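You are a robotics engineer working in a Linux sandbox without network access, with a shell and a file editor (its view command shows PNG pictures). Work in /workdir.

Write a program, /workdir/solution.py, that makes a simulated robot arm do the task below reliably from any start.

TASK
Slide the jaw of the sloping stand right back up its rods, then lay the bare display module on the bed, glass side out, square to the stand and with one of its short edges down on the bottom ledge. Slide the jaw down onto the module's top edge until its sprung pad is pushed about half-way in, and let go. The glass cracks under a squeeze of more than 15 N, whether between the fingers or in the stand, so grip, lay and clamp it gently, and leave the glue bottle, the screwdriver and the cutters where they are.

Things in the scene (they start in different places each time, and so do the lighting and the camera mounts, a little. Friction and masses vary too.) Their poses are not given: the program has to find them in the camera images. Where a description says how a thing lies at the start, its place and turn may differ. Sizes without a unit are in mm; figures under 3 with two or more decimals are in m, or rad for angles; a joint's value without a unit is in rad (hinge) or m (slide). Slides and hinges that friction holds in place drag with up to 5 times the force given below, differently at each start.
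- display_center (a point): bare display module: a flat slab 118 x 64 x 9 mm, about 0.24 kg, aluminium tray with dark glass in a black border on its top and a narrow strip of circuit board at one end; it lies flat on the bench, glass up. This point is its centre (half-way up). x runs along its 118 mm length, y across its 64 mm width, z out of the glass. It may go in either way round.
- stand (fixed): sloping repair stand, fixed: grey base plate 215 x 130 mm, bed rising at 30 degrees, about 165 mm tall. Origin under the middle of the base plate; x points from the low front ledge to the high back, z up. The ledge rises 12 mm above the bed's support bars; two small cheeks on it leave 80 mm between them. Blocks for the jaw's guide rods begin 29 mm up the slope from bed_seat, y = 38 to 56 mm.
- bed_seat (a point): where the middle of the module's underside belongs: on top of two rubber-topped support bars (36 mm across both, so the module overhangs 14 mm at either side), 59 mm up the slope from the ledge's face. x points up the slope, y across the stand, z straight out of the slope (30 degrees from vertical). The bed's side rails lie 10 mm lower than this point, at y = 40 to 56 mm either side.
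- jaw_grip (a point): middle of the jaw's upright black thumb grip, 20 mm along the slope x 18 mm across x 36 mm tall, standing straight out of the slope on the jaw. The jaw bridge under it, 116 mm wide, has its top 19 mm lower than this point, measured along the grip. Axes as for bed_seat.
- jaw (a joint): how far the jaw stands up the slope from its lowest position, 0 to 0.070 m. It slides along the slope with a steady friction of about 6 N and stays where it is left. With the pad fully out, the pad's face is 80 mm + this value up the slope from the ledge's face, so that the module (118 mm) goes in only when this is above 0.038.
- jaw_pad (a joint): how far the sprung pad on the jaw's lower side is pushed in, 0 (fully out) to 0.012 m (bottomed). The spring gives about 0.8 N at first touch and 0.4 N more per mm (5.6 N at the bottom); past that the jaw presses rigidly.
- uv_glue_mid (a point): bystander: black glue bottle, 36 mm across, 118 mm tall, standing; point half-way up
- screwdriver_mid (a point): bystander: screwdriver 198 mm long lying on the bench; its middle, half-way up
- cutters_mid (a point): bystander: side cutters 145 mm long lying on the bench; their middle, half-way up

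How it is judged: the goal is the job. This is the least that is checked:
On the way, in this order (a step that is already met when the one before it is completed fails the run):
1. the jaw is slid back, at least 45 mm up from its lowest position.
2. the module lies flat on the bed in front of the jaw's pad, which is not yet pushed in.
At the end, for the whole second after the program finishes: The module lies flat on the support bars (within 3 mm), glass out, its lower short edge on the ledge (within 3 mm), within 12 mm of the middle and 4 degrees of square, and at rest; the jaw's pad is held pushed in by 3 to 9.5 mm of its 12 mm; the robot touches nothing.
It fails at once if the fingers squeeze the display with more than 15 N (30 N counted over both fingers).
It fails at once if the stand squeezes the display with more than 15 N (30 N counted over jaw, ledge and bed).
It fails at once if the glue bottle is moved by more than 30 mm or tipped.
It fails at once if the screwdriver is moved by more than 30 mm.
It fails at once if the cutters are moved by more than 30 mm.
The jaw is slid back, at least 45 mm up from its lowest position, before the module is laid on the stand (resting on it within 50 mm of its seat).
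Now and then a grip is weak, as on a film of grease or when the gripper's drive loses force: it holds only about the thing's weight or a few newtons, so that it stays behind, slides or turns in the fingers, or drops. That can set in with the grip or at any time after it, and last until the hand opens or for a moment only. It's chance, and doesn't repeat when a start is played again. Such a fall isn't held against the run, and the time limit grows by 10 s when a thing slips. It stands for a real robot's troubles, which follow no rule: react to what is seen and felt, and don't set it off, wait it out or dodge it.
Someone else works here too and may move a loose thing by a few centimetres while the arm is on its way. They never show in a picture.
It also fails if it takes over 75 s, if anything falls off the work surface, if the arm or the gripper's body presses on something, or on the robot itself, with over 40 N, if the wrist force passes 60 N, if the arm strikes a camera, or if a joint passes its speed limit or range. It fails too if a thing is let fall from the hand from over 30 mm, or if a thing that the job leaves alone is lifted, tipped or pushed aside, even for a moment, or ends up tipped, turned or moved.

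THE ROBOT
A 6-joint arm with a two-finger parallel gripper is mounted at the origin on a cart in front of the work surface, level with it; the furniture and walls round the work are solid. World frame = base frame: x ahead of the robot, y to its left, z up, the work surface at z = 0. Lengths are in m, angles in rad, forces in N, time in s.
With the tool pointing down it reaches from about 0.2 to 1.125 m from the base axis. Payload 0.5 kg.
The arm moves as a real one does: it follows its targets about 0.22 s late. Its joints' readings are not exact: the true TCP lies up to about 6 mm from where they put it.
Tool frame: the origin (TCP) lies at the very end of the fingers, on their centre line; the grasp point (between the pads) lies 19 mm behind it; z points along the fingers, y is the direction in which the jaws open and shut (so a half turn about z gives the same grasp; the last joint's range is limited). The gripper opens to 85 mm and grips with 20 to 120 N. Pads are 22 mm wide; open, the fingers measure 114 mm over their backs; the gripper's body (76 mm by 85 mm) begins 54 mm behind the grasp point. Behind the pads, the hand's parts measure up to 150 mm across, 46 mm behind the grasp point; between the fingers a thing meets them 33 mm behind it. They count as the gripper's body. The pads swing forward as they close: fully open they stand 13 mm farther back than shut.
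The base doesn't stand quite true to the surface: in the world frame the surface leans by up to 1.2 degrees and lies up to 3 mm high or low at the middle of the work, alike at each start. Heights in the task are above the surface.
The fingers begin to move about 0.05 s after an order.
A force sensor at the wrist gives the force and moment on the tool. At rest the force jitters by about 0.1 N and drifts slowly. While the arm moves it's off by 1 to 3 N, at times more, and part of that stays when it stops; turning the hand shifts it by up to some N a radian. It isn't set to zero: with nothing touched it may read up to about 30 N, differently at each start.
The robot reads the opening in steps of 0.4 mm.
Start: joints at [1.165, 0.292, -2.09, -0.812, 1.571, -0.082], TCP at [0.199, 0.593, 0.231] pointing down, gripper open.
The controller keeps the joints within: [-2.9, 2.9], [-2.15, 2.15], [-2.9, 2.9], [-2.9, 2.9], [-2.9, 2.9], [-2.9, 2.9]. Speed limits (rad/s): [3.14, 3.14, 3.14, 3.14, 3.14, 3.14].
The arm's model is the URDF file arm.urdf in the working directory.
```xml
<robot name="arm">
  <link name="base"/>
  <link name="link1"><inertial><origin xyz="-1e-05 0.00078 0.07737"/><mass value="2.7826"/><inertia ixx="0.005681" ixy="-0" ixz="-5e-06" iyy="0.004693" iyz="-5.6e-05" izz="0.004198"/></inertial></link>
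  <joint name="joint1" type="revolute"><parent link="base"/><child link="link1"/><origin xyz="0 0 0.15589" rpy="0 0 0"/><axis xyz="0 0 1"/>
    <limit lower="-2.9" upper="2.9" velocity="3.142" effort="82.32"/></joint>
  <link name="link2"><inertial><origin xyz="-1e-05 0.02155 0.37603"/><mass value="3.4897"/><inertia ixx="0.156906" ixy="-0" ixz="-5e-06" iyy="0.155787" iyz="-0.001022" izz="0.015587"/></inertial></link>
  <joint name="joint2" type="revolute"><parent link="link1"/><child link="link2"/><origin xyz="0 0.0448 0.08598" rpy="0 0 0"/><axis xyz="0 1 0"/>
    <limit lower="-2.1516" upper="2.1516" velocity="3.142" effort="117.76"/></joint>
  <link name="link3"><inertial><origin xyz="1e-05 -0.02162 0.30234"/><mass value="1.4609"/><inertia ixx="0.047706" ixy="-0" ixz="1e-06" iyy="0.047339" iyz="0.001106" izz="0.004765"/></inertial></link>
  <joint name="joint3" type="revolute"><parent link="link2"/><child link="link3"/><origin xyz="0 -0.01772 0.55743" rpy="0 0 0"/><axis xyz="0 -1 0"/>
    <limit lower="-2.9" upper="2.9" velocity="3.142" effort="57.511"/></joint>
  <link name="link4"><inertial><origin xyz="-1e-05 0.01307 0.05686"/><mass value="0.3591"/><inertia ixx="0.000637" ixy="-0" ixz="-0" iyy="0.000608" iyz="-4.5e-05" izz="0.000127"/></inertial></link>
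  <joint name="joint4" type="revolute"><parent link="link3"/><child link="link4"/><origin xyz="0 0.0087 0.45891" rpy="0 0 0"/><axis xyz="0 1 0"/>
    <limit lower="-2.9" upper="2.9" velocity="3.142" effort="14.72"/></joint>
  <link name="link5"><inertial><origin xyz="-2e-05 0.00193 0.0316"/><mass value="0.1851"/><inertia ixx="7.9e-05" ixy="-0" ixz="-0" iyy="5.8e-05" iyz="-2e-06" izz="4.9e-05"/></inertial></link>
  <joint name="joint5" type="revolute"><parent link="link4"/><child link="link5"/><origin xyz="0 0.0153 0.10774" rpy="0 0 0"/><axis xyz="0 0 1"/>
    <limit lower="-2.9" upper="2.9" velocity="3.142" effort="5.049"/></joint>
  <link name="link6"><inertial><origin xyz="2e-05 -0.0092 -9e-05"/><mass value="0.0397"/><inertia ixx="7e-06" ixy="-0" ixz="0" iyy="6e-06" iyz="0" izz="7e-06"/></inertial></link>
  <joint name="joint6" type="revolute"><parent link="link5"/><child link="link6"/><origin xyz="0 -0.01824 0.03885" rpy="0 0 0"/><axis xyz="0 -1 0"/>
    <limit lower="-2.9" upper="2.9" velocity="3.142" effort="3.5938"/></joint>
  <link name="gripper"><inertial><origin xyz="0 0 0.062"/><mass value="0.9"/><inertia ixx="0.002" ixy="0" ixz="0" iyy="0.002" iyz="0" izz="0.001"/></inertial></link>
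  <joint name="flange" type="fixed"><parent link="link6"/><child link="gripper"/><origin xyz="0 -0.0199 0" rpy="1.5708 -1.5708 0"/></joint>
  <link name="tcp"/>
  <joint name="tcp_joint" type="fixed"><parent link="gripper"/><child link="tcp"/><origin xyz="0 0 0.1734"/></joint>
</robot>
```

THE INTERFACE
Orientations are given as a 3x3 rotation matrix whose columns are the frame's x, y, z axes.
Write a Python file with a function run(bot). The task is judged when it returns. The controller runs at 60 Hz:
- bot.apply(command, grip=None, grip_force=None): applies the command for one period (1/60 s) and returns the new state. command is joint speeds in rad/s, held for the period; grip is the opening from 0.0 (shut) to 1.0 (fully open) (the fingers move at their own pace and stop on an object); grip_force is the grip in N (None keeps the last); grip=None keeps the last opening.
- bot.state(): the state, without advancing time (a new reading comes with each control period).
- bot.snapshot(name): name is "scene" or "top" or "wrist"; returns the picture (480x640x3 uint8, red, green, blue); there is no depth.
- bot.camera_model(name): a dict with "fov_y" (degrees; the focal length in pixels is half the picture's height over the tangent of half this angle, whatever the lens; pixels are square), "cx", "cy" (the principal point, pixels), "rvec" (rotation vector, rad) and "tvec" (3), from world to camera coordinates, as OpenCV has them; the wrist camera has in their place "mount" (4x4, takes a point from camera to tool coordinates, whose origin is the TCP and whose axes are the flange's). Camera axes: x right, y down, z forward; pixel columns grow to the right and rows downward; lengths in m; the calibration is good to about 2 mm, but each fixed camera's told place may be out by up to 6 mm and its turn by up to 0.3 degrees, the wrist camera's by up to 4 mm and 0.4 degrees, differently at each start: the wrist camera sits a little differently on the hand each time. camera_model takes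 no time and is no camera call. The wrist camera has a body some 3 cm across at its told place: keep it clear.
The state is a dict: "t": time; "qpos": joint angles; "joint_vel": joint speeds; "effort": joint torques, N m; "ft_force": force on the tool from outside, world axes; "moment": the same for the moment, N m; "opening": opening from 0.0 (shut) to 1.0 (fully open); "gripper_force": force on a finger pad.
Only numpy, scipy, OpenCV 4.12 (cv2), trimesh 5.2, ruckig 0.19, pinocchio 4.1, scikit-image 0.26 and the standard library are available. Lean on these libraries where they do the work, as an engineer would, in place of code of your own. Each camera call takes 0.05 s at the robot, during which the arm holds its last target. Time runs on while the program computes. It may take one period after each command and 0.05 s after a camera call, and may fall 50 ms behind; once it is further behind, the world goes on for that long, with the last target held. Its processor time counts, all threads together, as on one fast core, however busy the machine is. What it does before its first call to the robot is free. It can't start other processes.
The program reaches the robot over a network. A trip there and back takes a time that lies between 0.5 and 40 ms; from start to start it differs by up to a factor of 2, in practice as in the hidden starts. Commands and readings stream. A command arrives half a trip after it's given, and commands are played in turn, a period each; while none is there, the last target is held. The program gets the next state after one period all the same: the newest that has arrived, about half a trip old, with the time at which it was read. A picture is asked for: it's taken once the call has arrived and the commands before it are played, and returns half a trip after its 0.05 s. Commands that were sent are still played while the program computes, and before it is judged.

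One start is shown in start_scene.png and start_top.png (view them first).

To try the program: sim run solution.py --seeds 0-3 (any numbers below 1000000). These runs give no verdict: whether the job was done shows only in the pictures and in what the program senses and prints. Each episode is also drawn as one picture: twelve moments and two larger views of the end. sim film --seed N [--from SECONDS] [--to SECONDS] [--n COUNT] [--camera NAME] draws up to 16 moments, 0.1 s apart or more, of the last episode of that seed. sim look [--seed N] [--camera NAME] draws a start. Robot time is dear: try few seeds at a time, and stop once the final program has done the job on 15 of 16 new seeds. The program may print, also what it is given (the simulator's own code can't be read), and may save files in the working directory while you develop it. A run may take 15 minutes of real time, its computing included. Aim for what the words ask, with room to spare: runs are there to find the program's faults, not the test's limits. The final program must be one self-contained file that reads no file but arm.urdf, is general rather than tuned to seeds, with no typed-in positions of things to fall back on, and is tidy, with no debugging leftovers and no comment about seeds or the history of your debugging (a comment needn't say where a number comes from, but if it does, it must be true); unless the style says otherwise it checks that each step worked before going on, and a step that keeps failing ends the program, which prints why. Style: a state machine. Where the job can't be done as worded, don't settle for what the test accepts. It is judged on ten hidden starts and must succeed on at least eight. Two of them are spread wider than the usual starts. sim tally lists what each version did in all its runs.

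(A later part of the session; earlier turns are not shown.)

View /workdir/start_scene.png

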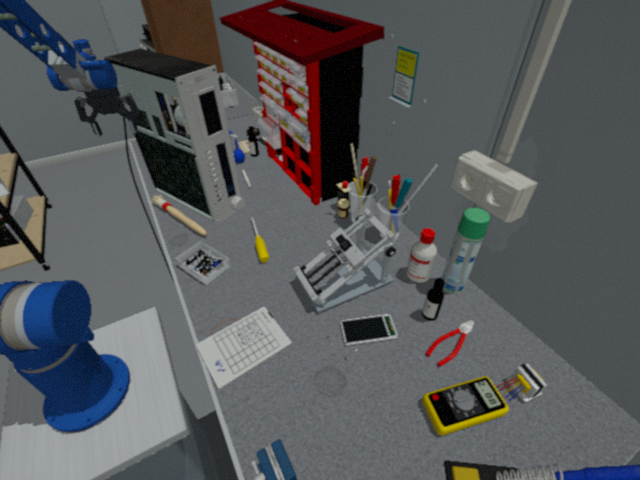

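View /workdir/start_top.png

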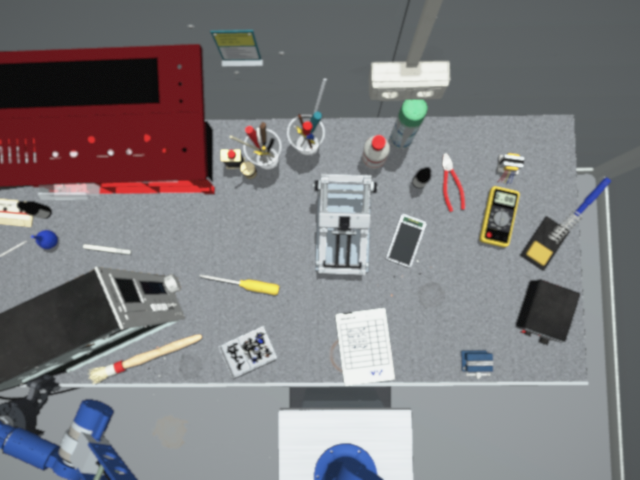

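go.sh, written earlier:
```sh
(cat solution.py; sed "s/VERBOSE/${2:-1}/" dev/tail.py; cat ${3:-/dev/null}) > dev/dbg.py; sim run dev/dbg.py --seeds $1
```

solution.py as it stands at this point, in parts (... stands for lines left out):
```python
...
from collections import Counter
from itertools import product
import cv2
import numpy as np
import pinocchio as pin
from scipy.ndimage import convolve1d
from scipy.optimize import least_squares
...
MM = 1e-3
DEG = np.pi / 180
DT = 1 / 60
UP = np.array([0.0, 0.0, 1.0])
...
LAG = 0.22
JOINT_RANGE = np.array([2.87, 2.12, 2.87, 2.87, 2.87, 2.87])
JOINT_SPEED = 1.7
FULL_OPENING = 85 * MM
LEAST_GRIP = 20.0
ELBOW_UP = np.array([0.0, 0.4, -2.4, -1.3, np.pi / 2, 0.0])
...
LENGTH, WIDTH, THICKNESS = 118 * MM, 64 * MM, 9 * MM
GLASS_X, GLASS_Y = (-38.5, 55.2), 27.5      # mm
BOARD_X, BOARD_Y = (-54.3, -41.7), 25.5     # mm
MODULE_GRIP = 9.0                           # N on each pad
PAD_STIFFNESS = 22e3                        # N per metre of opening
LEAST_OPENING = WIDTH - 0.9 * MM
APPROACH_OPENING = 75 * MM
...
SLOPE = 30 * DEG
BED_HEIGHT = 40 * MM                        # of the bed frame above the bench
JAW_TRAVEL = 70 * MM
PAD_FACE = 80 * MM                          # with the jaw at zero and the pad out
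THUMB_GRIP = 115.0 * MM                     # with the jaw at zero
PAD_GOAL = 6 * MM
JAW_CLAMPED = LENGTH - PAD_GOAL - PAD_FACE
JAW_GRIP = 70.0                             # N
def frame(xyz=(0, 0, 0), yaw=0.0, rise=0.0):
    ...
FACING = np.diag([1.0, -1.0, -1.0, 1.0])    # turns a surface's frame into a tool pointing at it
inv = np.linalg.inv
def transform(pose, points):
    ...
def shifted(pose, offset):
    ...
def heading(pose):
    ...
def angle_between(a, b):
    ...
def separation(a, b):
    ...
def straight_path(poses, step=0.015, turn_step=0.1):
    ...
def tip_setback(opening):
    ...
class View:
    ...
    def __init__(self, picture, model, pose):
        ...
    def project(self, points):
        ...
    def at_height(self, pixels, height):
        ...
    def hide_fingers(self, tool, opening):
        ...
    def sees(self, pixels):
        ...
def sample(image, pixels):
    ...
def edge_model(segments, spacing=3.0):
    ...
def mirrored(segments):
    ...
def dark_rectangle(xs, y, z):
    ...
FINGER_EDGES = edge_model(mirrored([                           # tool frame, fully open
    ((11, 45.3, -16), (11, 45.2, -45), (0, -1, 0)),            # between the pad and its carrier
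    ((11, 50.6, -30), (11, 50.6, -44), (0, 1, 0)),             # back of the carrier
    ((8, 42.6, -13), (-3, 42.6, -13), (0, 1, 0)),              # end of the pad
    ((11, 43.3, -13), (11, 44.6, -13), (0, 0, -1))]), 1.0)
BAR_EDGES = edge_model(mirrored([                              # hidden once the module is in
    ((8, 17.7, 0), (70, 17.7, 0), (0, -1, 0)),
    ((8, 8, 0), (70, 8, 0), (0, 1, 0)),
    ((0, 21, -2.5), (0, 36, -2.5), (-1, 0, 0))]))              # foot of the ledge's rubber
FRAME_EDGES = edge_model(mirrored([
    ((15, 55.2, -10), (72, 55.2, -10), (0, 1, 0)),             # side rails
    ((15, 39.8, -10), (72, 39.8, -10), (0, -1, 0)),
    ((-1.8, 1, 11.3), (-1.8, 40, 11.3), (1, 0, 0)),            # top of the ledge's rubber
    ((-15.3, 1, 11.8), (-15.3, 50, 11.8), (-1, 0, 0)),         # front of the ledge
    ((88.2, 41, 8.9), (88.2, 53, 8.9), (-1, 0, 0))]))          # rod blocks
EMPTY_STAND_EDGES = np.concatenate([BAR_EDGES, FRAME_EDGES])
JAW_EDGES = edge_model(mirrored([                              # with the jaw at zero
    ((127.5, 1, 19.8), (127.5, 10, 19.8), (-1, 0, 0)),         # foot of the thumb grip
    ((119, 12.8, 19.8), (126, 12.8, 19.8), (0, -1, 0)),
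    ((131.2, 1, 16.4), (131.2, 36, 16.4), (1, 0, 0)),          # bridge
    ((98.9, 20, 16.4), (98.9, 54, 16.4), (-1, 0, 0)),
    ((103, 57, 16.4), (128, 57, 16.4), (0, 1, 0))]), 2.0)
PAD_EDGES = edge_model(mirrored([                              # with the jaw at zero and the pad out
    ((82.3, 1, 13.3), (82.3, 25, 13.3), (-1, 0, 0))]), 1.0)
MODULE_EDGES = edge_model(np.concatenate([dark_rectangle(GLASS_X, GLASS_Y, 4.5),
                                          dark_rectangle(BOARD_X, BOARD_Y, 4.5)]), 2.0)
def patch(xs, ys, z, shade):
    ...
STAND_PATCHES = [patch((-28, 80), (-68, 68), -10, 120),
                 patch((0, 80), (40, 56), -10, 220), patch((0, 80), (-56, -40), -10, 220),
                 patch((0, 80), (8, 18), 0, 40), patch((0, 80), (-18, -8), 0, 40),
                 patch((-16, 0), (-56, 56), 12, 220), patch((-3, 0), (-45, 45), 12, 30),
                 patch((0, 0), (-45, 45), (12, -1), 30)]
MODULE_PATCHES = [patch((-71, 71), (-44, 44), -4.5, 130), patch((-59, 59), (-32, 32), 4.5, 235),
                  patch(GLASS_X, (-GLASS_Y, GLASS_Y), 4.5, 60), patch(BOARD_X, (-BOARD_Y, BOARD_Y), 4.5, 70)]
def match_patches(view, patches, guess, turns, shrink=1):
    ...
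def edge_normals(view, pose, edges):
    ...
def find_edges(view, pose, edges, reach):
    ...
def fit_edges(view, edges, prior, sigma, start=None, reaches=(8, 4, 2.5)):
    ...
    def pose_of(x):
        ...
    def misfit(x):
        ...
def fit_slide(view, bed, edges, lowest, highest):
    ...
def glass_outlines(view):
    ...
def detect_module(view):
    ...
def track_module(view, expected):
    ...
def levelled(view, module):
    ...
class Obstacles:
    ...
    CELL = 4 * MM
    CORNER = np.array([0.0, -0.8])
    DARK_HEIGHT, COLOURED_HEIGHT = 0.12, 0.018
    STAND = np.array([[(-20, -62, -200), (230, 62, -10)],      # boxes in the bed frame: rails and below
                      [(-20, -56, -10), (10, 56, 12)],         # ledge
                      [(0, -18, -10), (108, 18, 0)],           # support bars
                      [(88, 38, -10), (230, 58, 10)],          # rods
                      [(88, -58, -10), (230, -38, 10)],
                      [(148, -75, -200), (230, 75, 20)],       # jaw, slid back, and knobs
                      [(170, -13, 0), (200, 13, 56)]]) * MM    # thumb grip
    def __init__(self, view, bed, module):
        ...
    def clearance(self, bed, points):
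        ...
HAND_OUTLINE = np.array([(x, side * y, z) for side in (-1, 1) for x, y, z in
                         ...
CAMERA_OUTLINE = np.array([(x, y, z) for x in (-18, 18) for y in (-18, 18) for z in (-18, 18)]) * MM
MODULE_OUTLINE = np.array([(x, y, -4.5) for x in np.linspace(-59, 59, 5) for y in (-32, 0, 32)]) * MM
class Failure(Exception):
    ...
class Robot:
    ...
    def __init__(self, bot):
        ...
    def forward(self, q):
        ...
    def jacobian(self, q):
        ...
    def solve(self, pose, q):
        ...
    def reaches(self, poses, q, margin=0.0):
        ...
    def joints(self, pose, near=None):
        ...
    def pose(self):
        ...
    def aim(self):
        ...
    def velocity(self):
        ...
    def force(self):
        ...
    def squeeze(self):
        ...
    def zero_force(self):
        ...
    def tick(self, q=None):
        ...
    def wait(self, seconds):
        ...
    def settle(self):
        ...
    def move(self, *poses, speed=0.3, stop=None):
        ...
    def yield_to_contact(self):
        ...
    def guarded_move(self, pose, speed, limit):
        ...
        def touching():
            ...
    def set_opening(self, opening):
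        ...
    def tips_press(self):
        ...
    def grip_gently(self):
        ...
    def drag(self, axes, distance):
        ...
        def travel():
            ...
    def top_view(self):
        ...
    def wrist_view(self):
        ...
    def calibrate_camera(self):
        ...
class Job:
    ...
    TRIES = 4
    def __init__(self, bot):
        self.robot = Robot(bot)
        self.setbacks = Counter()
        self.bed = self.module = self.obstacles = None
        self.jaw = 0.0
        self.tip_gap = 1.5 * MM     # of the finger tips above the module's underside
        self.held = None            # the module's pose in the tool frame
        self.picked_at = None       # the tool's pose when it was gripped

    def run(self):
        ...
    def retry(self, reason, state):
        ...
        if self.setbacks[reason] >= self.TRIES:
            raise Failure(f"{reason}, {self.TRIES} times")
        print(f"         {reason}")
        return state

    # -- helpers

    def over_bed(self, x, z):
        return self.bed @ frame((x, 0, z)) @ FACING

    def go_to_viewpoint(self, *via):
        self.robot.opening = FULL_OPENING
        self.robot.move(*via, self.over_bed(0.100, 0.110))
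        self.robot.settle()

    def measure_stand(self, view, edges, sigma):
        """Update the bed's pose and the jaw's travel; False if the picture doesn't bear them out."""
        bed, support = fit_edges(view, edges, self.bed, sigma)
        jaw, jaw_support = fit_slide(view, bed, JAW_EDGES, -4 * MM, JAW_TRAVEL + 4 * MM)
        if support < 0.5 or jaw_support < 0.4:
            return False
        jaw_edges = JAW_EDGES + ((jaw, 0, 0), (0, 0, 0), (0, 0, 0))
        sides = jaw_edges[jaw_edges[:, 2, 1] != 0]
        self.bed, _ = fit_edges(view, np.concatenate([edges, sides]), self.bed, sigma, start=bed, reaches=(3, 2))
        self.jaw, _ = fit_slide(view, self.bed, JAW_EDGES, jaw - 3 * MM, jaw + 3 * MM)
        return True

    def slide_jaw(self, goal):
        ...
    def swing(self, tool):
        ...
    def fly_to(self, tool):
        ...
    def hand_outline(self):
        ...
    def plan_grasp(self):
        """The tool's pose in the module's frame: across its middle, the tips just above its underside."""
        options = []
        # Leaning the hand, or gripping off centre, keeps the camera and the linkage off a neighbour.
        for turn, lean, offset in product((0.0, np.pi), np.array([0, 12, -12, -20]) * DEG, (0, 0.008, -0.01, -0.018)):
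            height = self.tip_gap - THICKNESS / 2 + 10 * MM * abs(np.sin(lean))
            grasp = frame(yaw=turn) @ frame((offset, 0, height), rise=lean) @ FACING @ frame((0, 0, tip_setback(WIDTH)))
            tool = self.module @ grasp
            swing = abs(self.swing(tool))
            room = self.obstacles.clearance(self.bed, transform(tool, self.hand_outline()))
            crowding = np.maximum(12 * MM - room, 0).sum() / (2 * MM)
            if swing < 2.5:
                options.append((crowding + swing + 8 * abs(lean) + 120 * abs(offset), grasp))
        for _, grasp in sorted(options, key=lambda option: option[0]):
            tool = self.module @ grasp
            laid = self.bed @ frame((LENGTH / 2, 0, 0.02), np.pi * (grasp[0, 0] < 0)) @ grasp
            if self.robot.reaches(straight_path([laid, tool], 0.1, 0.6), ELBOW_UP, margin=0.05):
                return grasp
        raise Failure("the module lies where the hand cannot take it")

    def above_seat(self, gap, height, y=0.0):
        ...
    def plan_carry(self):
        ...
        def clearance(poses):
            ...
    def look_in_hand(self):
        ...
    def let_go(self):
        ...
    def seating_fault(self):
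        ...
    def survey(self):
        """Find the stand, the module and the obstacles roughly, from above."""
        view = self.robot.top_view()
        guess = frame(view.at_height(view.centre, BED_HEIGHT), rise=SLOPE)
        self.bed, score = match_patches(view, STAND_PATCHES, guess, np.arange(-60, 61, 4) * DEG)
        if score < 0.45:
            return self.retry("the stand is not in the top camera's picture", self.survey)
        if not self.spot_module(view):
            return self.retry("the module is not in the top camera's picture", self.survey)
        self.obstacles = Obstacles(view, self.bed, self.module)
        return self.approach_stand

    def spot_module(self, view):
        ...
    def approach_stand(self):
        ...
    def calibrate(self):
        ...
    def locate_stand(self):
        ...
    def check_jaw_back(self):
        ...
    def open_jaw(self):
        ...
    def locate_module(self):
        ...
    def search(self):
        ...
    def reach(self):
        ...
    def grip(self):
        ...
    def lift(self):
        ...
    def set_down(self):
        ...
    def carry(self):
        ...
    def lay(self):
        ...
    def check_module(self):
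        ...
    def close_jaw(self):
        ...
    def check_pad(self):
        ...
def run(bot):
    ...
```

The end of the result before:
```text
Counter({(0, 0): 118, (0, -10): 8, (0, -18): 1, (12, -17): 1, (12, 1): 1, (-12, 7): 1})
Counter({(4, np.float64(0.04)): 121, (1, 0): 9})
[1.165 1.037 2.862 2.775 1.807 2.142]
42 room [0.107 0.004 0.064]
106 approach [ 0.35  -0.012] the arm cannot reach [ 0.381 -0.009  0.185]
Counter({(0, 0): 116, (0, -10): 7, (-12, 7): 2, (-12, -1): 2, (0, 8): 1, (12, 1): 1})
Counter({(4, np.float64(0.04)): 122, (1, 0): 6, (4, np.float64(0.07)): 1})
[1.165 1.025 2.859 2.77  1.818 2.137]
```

```bash
cd /workdir; cat dev/ed.py - > dev/e4.py <<'E'
between("    def over_bed","    def measure_stand",'''    def over_bed(self, x, z):
        return self.bed @ frame((x, 0, z), rise=self.lean) @ FACING

    def viewpoint(self):
        return self.over_bed(0.1, 0.0) @ frame((0, 0, -0.11))

    def go_to_viewpoint(self, *via):
        self.robot.opening = FULL_OPENING
        self.robot.move(*via, self.viewpoint())
        self.robot.settle()

''')
R("""        self.jaw = 0.0
""","""        self.jaw = 0.0
        self.lean = 0.0             # of the hand, from square to the slope
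""")
R("""        self.obstacles = Obstacles(view, self.bed, self.module)
""","""        self.obstacles = Obstacles(view, self.bed, self.module)
        if not self.robot.reaches([self.viewpoint()], ELBOW_UP, margin=0.1):
            self.lean = -10 * DEG   # spares the elbow when the stand is near the base
""")
R("ELBOW_UP, margin=0.05)","ELBOW_UP, margin=0.08)")
save()
E
python dev/e4.py
cat > dev/slip.py <<'E'
import os
PLAN=open('dev/plan.txt').read().split()
_ap=Spy.apply
def ap(s,c,grip=None,grip_force=None):
    j=s.job;r=j.robot
    if not hasattr(s,'mode'):
        k=0
        while True:
            try:os.close(os.open(f'dev/lock{k}',os.O_CREAT|os.O_EXCL));break
            except FileExistsError:k+=1
        s.mode=PLAN[k];s.on=0;print('MODE',s.mode)
    if s.mode=='lean':j.lean=-10*DEG
    if s.on==0 and j.bed is not None:
        p=(inv(j.bed)@r.pose)[:3,3];holding=.7<grip<.76 and r.squeeze>7
        if s.mode[0]=='y' and holding and abs(p[1])<float(s.mode[1:]):s.on=1
        if s.mode=='lift' and holding and j.picked_at is not None and r.pose[2,3]>j.picked_at[2,3]+.008:s.on=1
        if s.mode=='jawup' and grip==0 and p[0]>.155:s.on=1
        if s.mode=='jawdown' and grip==0 and j.held is not None and p[0]<.165:s.on=1
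        if s.on:print('SLIP',r.state['t'],p)
    if s.on==1:
        if s.mode[0]=='j':
            if grip>.3:s.on=2
            else:grip=18.2/85
        elif grip>.8:s.on=2
        else:grip=63.7/85
    return _ap(s,c,grip,grip_force)
Spy.apply=ap
E
rm -f dev/lock*; echo lift y0.06 y0.005 jawdown > dev/plan.txt; bash dev/go.sh 21,161,8,9 1 dev/slip.py
```

```text
seed 21: ran (52.51 s, 0.62 s of it while the program computed)
  peaks (forces smoothed over 0.04 s; joint_speed as a share of its limit): {'wrist_N': 19.34, 'joint_speed': 0.54}
  printed:
      0.0 s  survey
      0.0 s  approach_stand
    MODE y0.06
      3.1 s  calibrate
      3.1 s  locate_stand
      4.7 s  check_jaw_back
                slide 14.5 0.77
                slide 14.6 0.71
             jaw at 14.6 mm
      4.8 s  open_jaw
                guard False to goal [-0.26  0.2  -0.25 -0.03 -0.05  0.01] F [-1.05  0.45  0.68] seat 
     12.7 s  check_jaw_back
             jaw at 69.8 mm
     12.7 s  locate_module
     15.0 s  reach
                guard False to goal [ 0.18 -0.62  0.18  0.07  0.   -0.01] F [ 0.27 -0.32  0.33] seat 
                held [ 18.02  -0.32   9.32   0.15  -0.09 179.97] 0.0 75.0
     20.5 s  grip
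             gripping with 8.4 N
     21.8 s  lift
                held [ 18.04   0.3    9.05   0.06  -0.02 179.96] 8.4 63.3
                held [ 18.05   0.29   8.98   0.07  -0.24 179.97] 8.5 63.3
     22.9 s  carry
                route [35, 25, 99, 85]
    SLIP 25.6 [ 0.05 -0.06  0.04]
                held False 0.0 63.3
             the module fell on the way
     26.4 s  locate_module
                fit 204 [ 295.55   98.59  -20.38   -6.84  -61.54 -177.26] 0.62
                SEAT [-112.31  -36.77   12.97   -7.96  -29.48 -164.37]
     28.6 s  reach
                guard False to goal [-0.5  -0.07 -0.   -0.01 -0.05 -0.  ] F [ 0.16 -0.01 -0.28] seat [ -96.57  -30.82    3.6    -8.57  -41.07 -162.21]
                held [   0.59    0.22    7.24    0.06   12.21 -179.99] 0.0 75.0
     32.6 s  grip
             gripping with 8.2 N
     33.9 s  lift
                held [   0.57    0.28    7.2     0.1    12.17 -179.98] 8.2 63.28
                held [   0.63    0.29    7.2     0.1    12.28 -179.98] 8.3 63.28
     35.0 s  carry
                route [70, 63, 105, 95]
                held [  0.48   0.28   7.19   0.06  12.02 179.99] 8.3 63.28
     37.9 s  lay
                guard False to goal [-0.13  0.04 -0.08 -0.03 -0.02 -0.  ] F [-0.01 -0.22 -0.09] seat [  62.89   -0.03    8.61    0.03   -0.02 -179.99]
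                guard True to goal [ 3.44  0.64 -0.7   0.02  0.25  0.14] F [ 3.77  0.25 -2.  ] seat [ 59.48  -0.65   5.48   0.01   0.25 179.86]
                guard True to goal [-1.39 -0.16 -5.81 -0.04  0.04 -0.01] F [ 4.52 -0.81 -1.9 ] seat [ 59.34  -0.54   4.65   0.04   0.19 179.88]
     43.5 s  check_module
                SEAT [ 58.56  -1.61   4.31  -0.04  -0.37 179.93]
             module seated, jaw at 69.7 mm
     43.5 s  close_jaw
                guard False to goal [-0.25 -0.01 -0.24 -0.01 -0.04 -0.01] F [ 0.25 -0.19 -0.46] seat [ 184.94    0.3    33.43    0.08   11.98 -180.  ]
     51.0 s  check_module
                SEAT [ 58.71  -1.64   4.64  -0.01  -0.12 179.91]
             module seated, jaw at 32.8 mm
     51.0 s  check_pad
    done: the pad is pushed in by 5.4 mm
    data/run_31048.pkl
    minq3 -2.7783545324105985 max gentle 8.662769347429276
seed 161: stopped at 18.41 s: the force at the wrist passed 60 N (18.41 s, 0.33 s of it while the program computed)
  peaks (forces smoothed over 0.04 s; joint_speed as a share of its limit): {'wrist_N': 60.46, 'joint_speed': 0.54}; upsets: ['display was moved 34 mm at 4.1 s']
  printed:
      0.0 s  survey
      0.0 s  approach_stand
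    MODE lift
      3.2 s  calibrate
      3.2 s  locate_stand
      4.8 s  check_jaw_back
             jaw at 19.9 mm
      4.9 s  open_jaw
                guard False to goal [-0.11  0.41 -0.37 -0.02 -0.02  0.03] F [-1.1  -0.49  0.08] seat 
     13.1 s  check_jaw_back
             jaw at 69.7 mm
     13.1 s  locate_module
     15.2 s  reach
seed 8: ran (45.51 s, 0.93 s of it while the program computed)
  peaks (forces smoothed over 0.04 s; joint_speed as a share of its limit): {'wrist_N': 21.26, 'joint_speed': 0.49}; upsets: ['display was moved 16 mm at 14.8 s']
  printed:
      0.0 s  survey
      0.0 s  approach_stand
    MODE jawdown
      3.5 s  calibrate
      3.5 s  locate_stand
      5.1 s  check_jaw_back
             jaw at 19.7 mm
      5.2 s  open_jaw
                guard False to goal [-0.11  0.16 -0.34 -0.02 -0.02  0.01] F [-1.19  0.96 -0.62] seat 
     13.2 s  check_jaw_back
             jaw at 69.8 mm
     13.3 s  locate_module
                fit 204 [ 440.35 -250.18   -1.25   11.73   53.71   34.49] 0.67
     15.7 s  reach
                guard False to goal [-0.72 -1.6   0.32  0.14 -0.08  0.  ] F [-0.57  0.36 -0.31] seat 
                held [ 0.49 -0.71  9.36 -0.23  0.02 -0.01] 0.0 75.0
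     19.2 s  grip
             gripping with 8.3 N
     20.5 s  lift
                held [ 0.13  0.2   9.1  -0.23  0.1  -0.01] 8.3 63.3
                held [ 0.12  0.19  9.06 -0.14  0.06 -0.01] 8.4 63.3
     21.6 s  carry
                route [35, 25, 103, 93]
                held [ 0.12  0.19  9.08 -0.14  0.09 -0.01] 8.5 63.3
     25.0 s  lay
                guard False to goal [-0.17 -0.74 -0.31 -0.   -0.   -0.08] F [-0.34 -0.1   0.11] seat [62.83  0.74  8.81 -0.    0.    0.08]
                guard True to goal [ 4.73  0.   -0.52  0.01  0.4   0.02] F [ 4.82 -0.24 -0.61] seat [60.67 -0.    6.02  0.01 -0.4  -0.02]
                guard True to goal [-0.03 -0.02 -6.28 -0.    0.08  0.  ] F [ 4.72  0.33 -1.37] seat [60.6  -0.    5.35  0.01 -0.36 -0.02]
     30.6 s  check_module
                SEAT [58.84 -0.63  4.17  0.31  0.28 -0.02]
             module seated, jaw at 69.8 mm
     30.7 s  close_jaw
                guard False to goal [-0.16  0.04 -0.31 -0.   -0.03  0.01] F [-0.77 -0.57 -0.84] seat [184.76   0.15  35.39  -0.14   0.11  -0.02]
    SLIP 34.75 [0.16 0.   0.03]
     37.2 s  check_module
                SEAT [58.9  -0.62  4.44  0.14  0.07 -0.  ]
             module seated, jaw at 47.1 mm
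     37.3 s  close_jaw
                guard False to goal [-0.21  0.05 -0.29 -0.01 -0.04  0.  ] F [-0.84  1.18  0.07] seat [162.02   0.14  35.38  -0.15   0.12  -0.01]
     44.0 s  check_module
                SEAT [58.9  -0.6   4.57  0.11  0.04  0.01]
             module seated, jaw at 32.2 mm
     44.1 s  check_pad
    done: the pad is pushed in by 6.0 mm
    data/run_57739.pkl
    minq3 -2.677075532773886 max gentle 8.656746447086334
seed 9: stopped at 75.00 s: out of time (75.0 s, 0.87 s of it while the program computed)
  peaks (forces smoothed over 0.04 s; joint_speed as a share of its limit): {'wrist_N': 25.55, 'joint_speed': 0.52}; upsets: ['display was moved 22 mm at 14.4 s']
  printed:
      0.0 s  survey
      0.0 s  approach_stand
    MODE y0.005
      3.3 s  calibrate
      3.3 s  locate_stand
      4.8 s  check_jaw_back
             jaw at 16.2 mm
      4.8 s  open_jaw
                guard False to goal [-0.26 -0.04 -0.28  0.01 -0.04  0.  ] F [-0.6  -0.37 -0.36] seat 
     13.2 s  check_jaw_back
             jaw at 69.8 mm
     13.3 s  locate_module
                fit 204 [ 545.4  -182.82  -12.74    8.5   -32.6   136.73] 0.65
     15.2 s  reach
                guard False to goal [-0.4   0.09  0.13 -0.02 -0.05  0.01] F [-0.14  0.28  0.19] seat 
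                held [   0.36    0.27    9.29   -0.1     0.02 -179.98] 0.0 75.0
     18.6 s  grip
             gripping with 8.4 N
     19.9 s  lift
                held [   0.29    0.33    9.26    0.06   -0.07 -179.99] 8.4 63.29
                held [   0.31    0.33    9.19    0.07    0.06 -179.98] 8.5 63.29
     21.1 s  carry
                route [35, 25, 104, 95]
    SLIP 23.1833 [ 0.07 -0.    0.03]
                fit 204 [ 544.83   49.92   92.36    8.68   13.49 -170.21] 0.61
                held [  -7.58   -0.32  -13.86    0.19   -5.41 -179.76] 0.0 63.29
     23.8 s  lay
                guard False to goal [-0.49 -2.37  0.39  0.08 -0.31 -0.23] F [-0.01  0.14  0.33] seat [  62.48    2.36    8.11   -0.06   -0.31 -179.76]
                guard False to goal [-0.1  -0.01  0.06 -0.   -0.02  0.01] F [-0.04  0.3  -0.15] seat [ 55.9    0.01   5.43   0.    -0.02 179.99]
                guard False to goal [-0.16  0.53  0.01 -0.   -0.02  0.04] F [-0.07 -0.1   0.07] seat [ 55.83  -0.53  -1.52  -0.    -0.02 179.96]
     30.2 s  check_module
                SEAT [  56.39   -0.93    9.69    0.     -5.72 -179.81]
             the module is not flat on the bed
     30.3 s  reach
                guard False to goal [-0.13  0.01 -0.06 -0.   -0.02  0.  ] F [ 0.04 -0.03  0.46] seat [  46.76   -1.21  -12.99    0.14  -11.06 -179.53]
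                held [   0.34    0.08    8.98    0.11    0.09 -179.99] 0.0 75.0
     33.8 s  grip
             gripping with 8.4 N
     35.1 s  lift
                held [  0.4    0.32   8.96   0.06   0.03 180.  ] 8.4 63.29
                held [   0.41    0.34    8.95    0.07    0.08 -179.99] 8.5 63.29
     36.2 s  carry
                route [95]
                held [   0.42    0.33    8.92    0.08    0.14 -179.98] 8.5 63.29
     37.3 s  lay
                guard False to goal [-0.19  0.98 -0.15 -0.03 -0.02  0.1 ] F [-0.16  0.26 -0.04] seat [ 62.81  -0.98   8.65   0.03  -0.02 179.9 ]
                guard True to goal [ 3.74 -0.42 -0.62 -0.04  0.3  -0.04] F [ 4.1  -0.1  -0.85] seat [  59.7     0.42    6.11    0.04    0.3  -179.96]
                guard True to goal [-0.02 -0.01 -6.15  0.    0.05 -0.02] F [ 4.45 -0.31 -1.32] seat [  59.66    0.41    5.36    0.02    0.26 -179.96]
     42.9 s  check_module
                SEAT [  59.05    0.26    5.46    0.08   -0.53 -179.98]
             module seated, jaw at 69.8 mm
     43.0 s  close_jaw
                guard False to goal [-0.24 -0.02 -0.22  0.   -0.04  0.  ] F [-0.62  0.12  0.32] seat [ 184.98    0.35   35.14    0.08    0.09 -179.98]
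     50.3 s  check_module
                SEAT [ 57.58   0.34   7.05  -0.16  -6.57 179.88]
             the module is not flat on the bed
     50.4 s  open_jaw
                guard False to goal [-0.24 -0.03 -0.24  0.   -0.04  0.  ] F [-0.8   0.56 -0.17] seat [ 147.99    0.36   35.16    0.08    0.1  -179.98]
     58.0 s  check_jaw_back
             jaw at 69.8 mm
     58.1 s  locate_module
                SEAT [  57.06   -0.4     4.67    0.2    -3.92 -179.91]
     59.9 s  reach
                fit 204 [ 551.66   53.03   77.07    1.72   24.42 -170.79] 0.79
                fit 204 [ 551.66   53.03   77.07    1.68   24.43 -170.8 ] 0.79
                guard False to goal [-0.17  0.01 -0.02  0.   -0.04  0.01] F [-0.04 -0.31 -0.46] seat [  58.7     0.6     5.65    0.85   -5.25 -179.65]
                held [  1.63   0.2    8.23  -0.49   4.93 179.66] 0.0 75.0
             the module has moved
     64.6 s  locate_module
                SEAT [  57.16   -0.34    4.65    0.14   -3.85 -179.93]
     66.6 s  reach
                fit 204 [ 551.7    53.04   77.21    1.56   24.5  -170.79] 0.79
                fit 204 [ 551.68   53.02   77.49    1.51   24.67 -170.82] 0.8
                guard False to goal [-0.17  0.02 -0.02  0.   -0.03  0.01] F [ 0.17 -0.12 -0.18] seat [  60.08    0.44    5.22    0.12   -0.21 -179.98]
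                held [  1.42   0.24   7.86  -0.33   4.66 179.72] 0.0 75.0
             the module has moved
     71.2 s  locate_module
                SEAT [  57.15   -0.36    4.65    0.23   -3.85 -179.91]
     73.2 s  reach
seed 8 drawn, picture: /workdir/pics/film_19_8.png
seed 9 drawn, picture: /workdir/pics/film_19_9.png
seed 21 drawn, picture: /workdir/pics/film_19_21.png
seed 161 drawn, picture: /workdir/pics/film_19_161.png
4 run
```

```bash
cd /workdir; sim film --seed 161 --from 15 --to 18.4 --n 8; sim film --seed 161 --from 15 --to 18.4 --n 8 --camera wrist;  sim film --seed 9 --from 22.8 --to 52 --n 12 --camera wrist
```

```text
picture: /workdir/pics/part_0_161.png
picture: /workdir/pics/part_1_161.png
picture: /workdir/pics/part_2_9.png
```

View /workdir/pics/part_0_161.png

View /workdir/pics/part_1_161.png

View /workdir/pics/part_2_9.png

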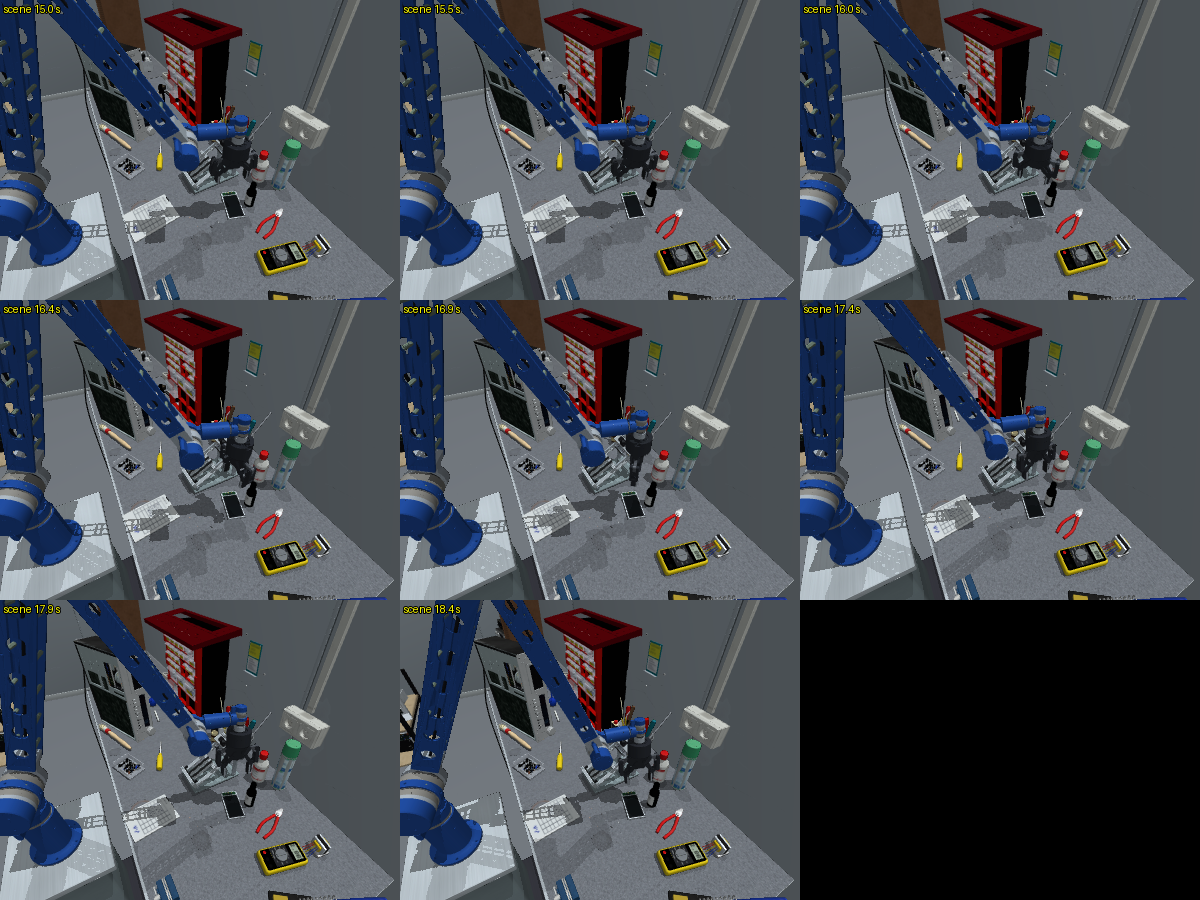

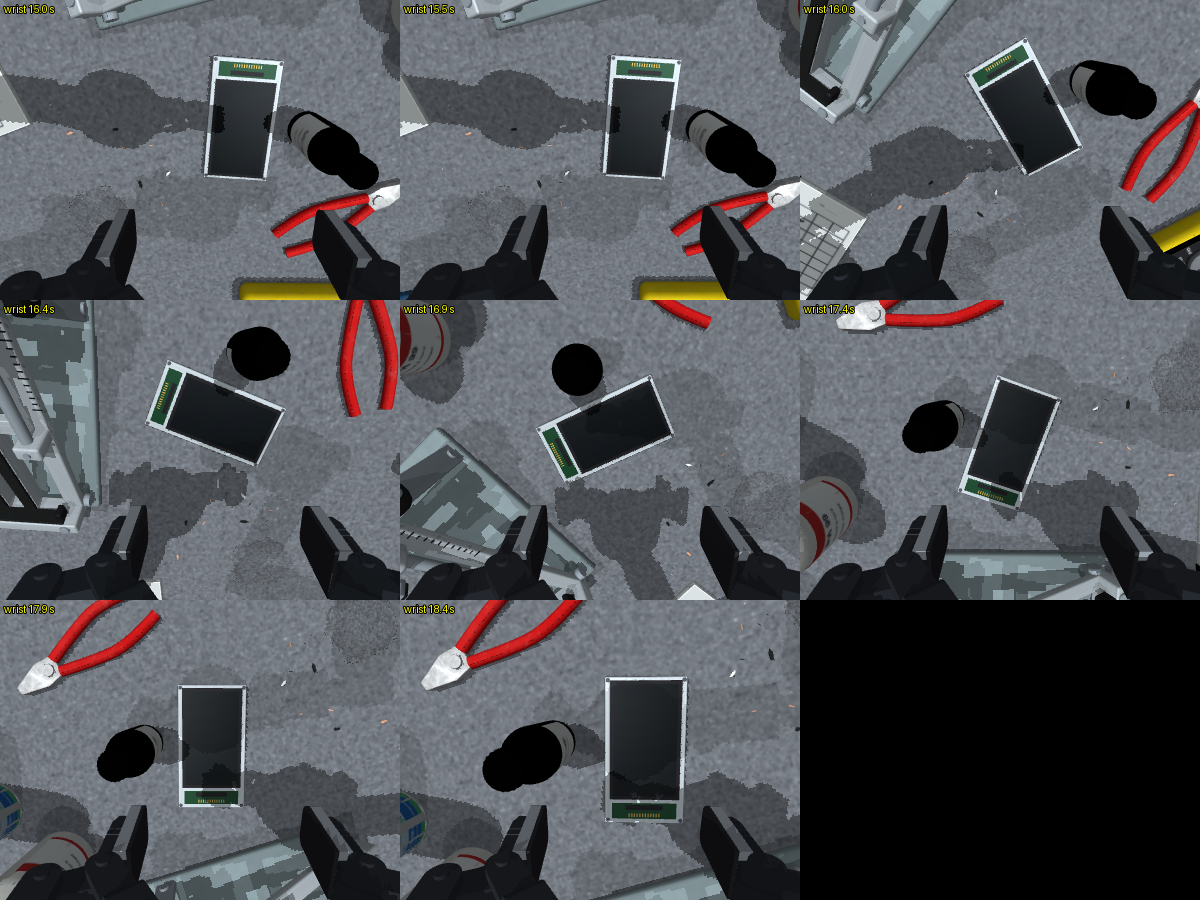

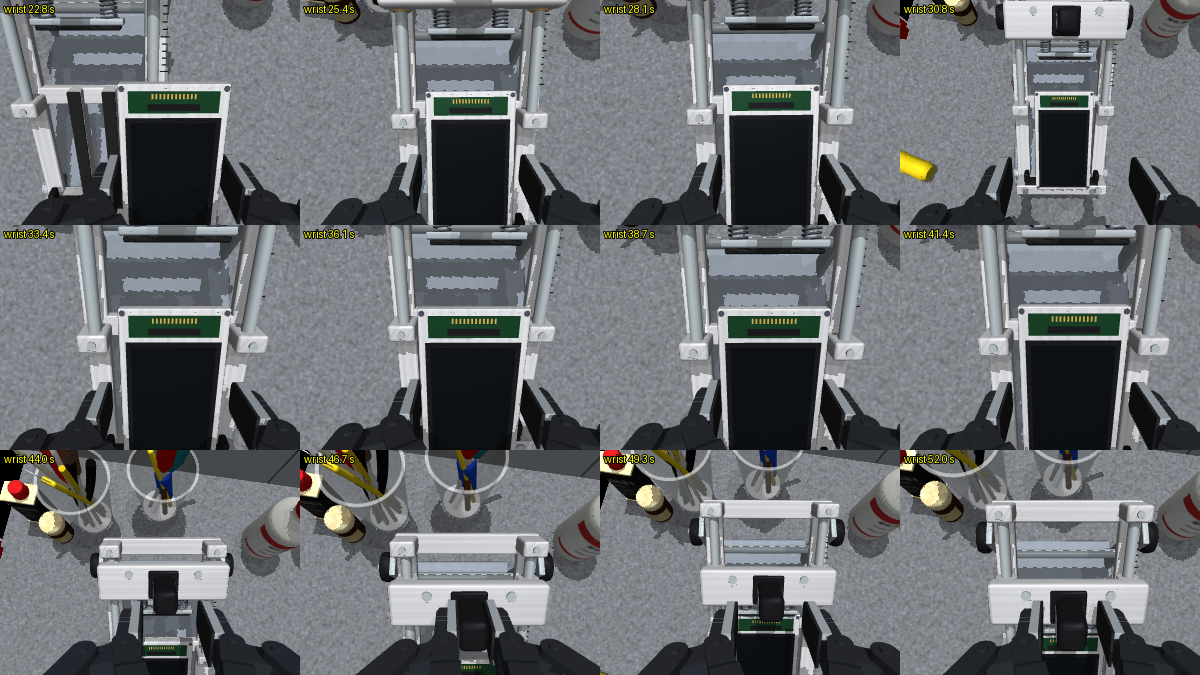

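```bash
cd /workdir; sim film --seed 161 --from 18.1 --to 18.41 --n 2 --camera top; sim film --seed 161 --from 18.1 --to 18.41 --n 2 --camera scene
```

View /workdir/pics/film_19_161.png

```bash
cd /workdir; python -c "
import cv2,numpy as np
a=[cv2.imread(f'pics/part_{i}_161.png') for i in (3,4)];print(a[0].shape)
cv2.imwrite('a.png',cv2.resize(np.vstack(a),None,fx=1.6,fy=1.6,interpolation=cv2.INTER_CUBIC))"
```

View /workdir/a.png

```text
picture: /workdir/pics/part_3_161.png
picture: /workdir/pics/part_4_161.png
```

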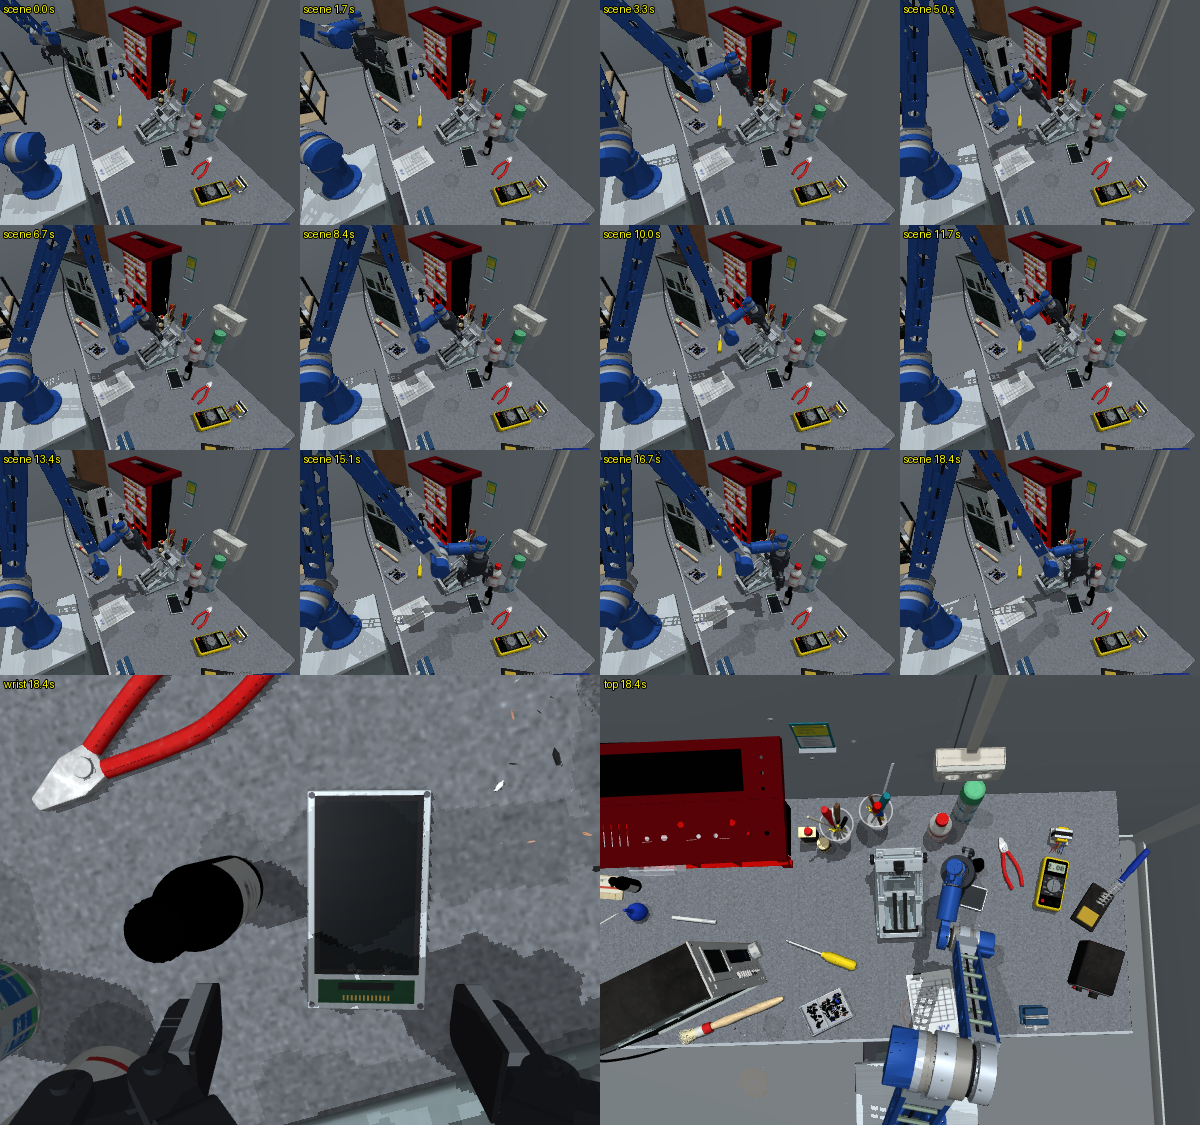

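```text
(450, 1200, 3)
```

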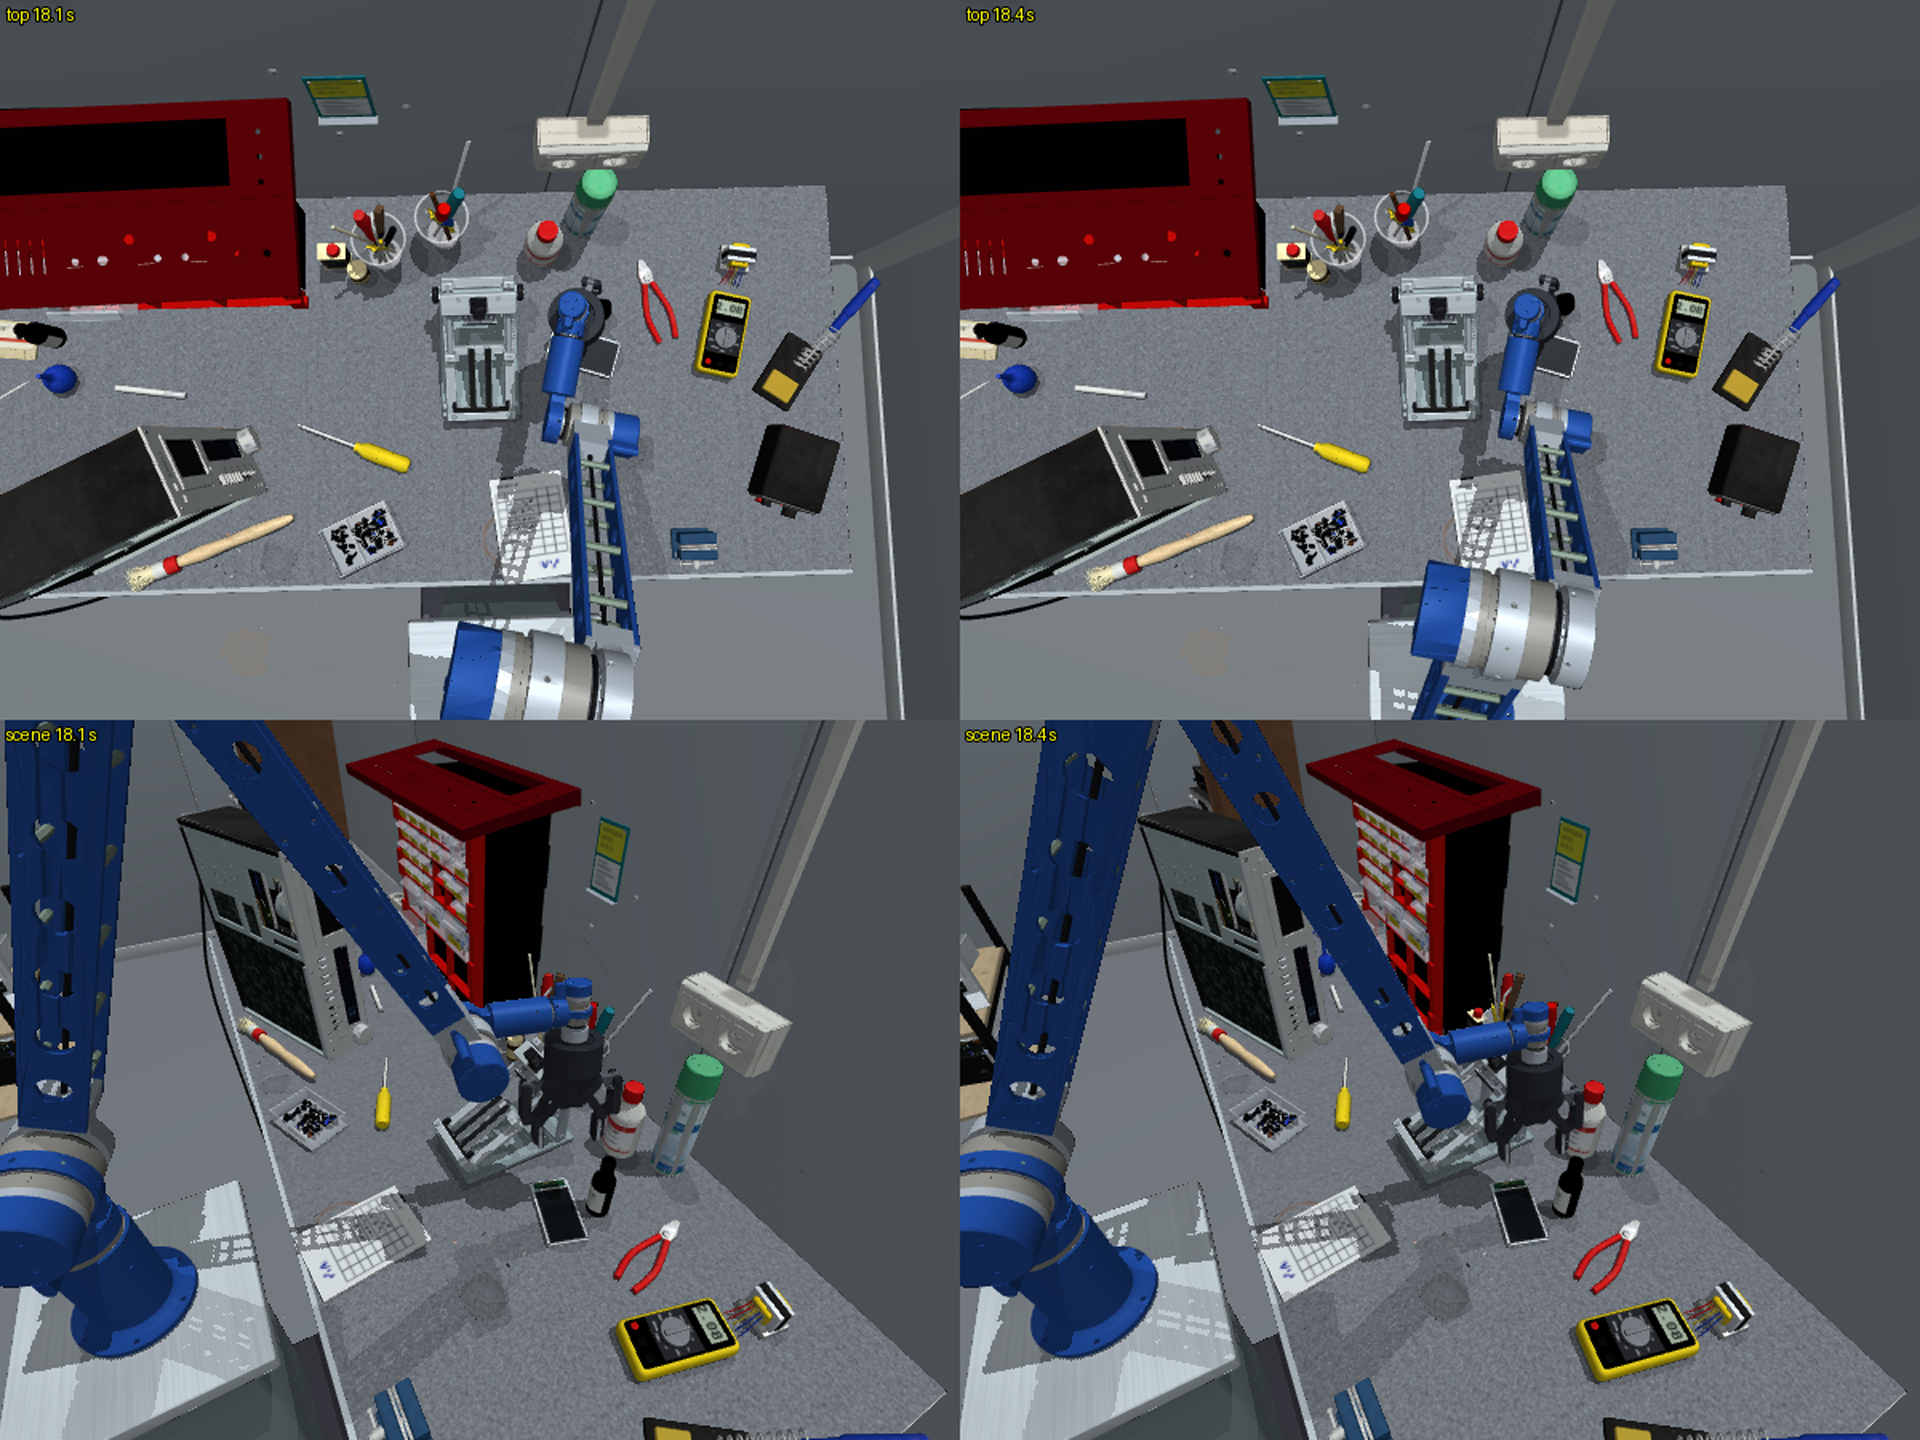

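```bash
cd /workdir; sim film --seed 161 --from 17.9 --to 18.41 --n 6 --camera wrist
```

View /workdir/pics/part_5_161.png

```text
picture: /workdir/pics/part_5_161.png
```

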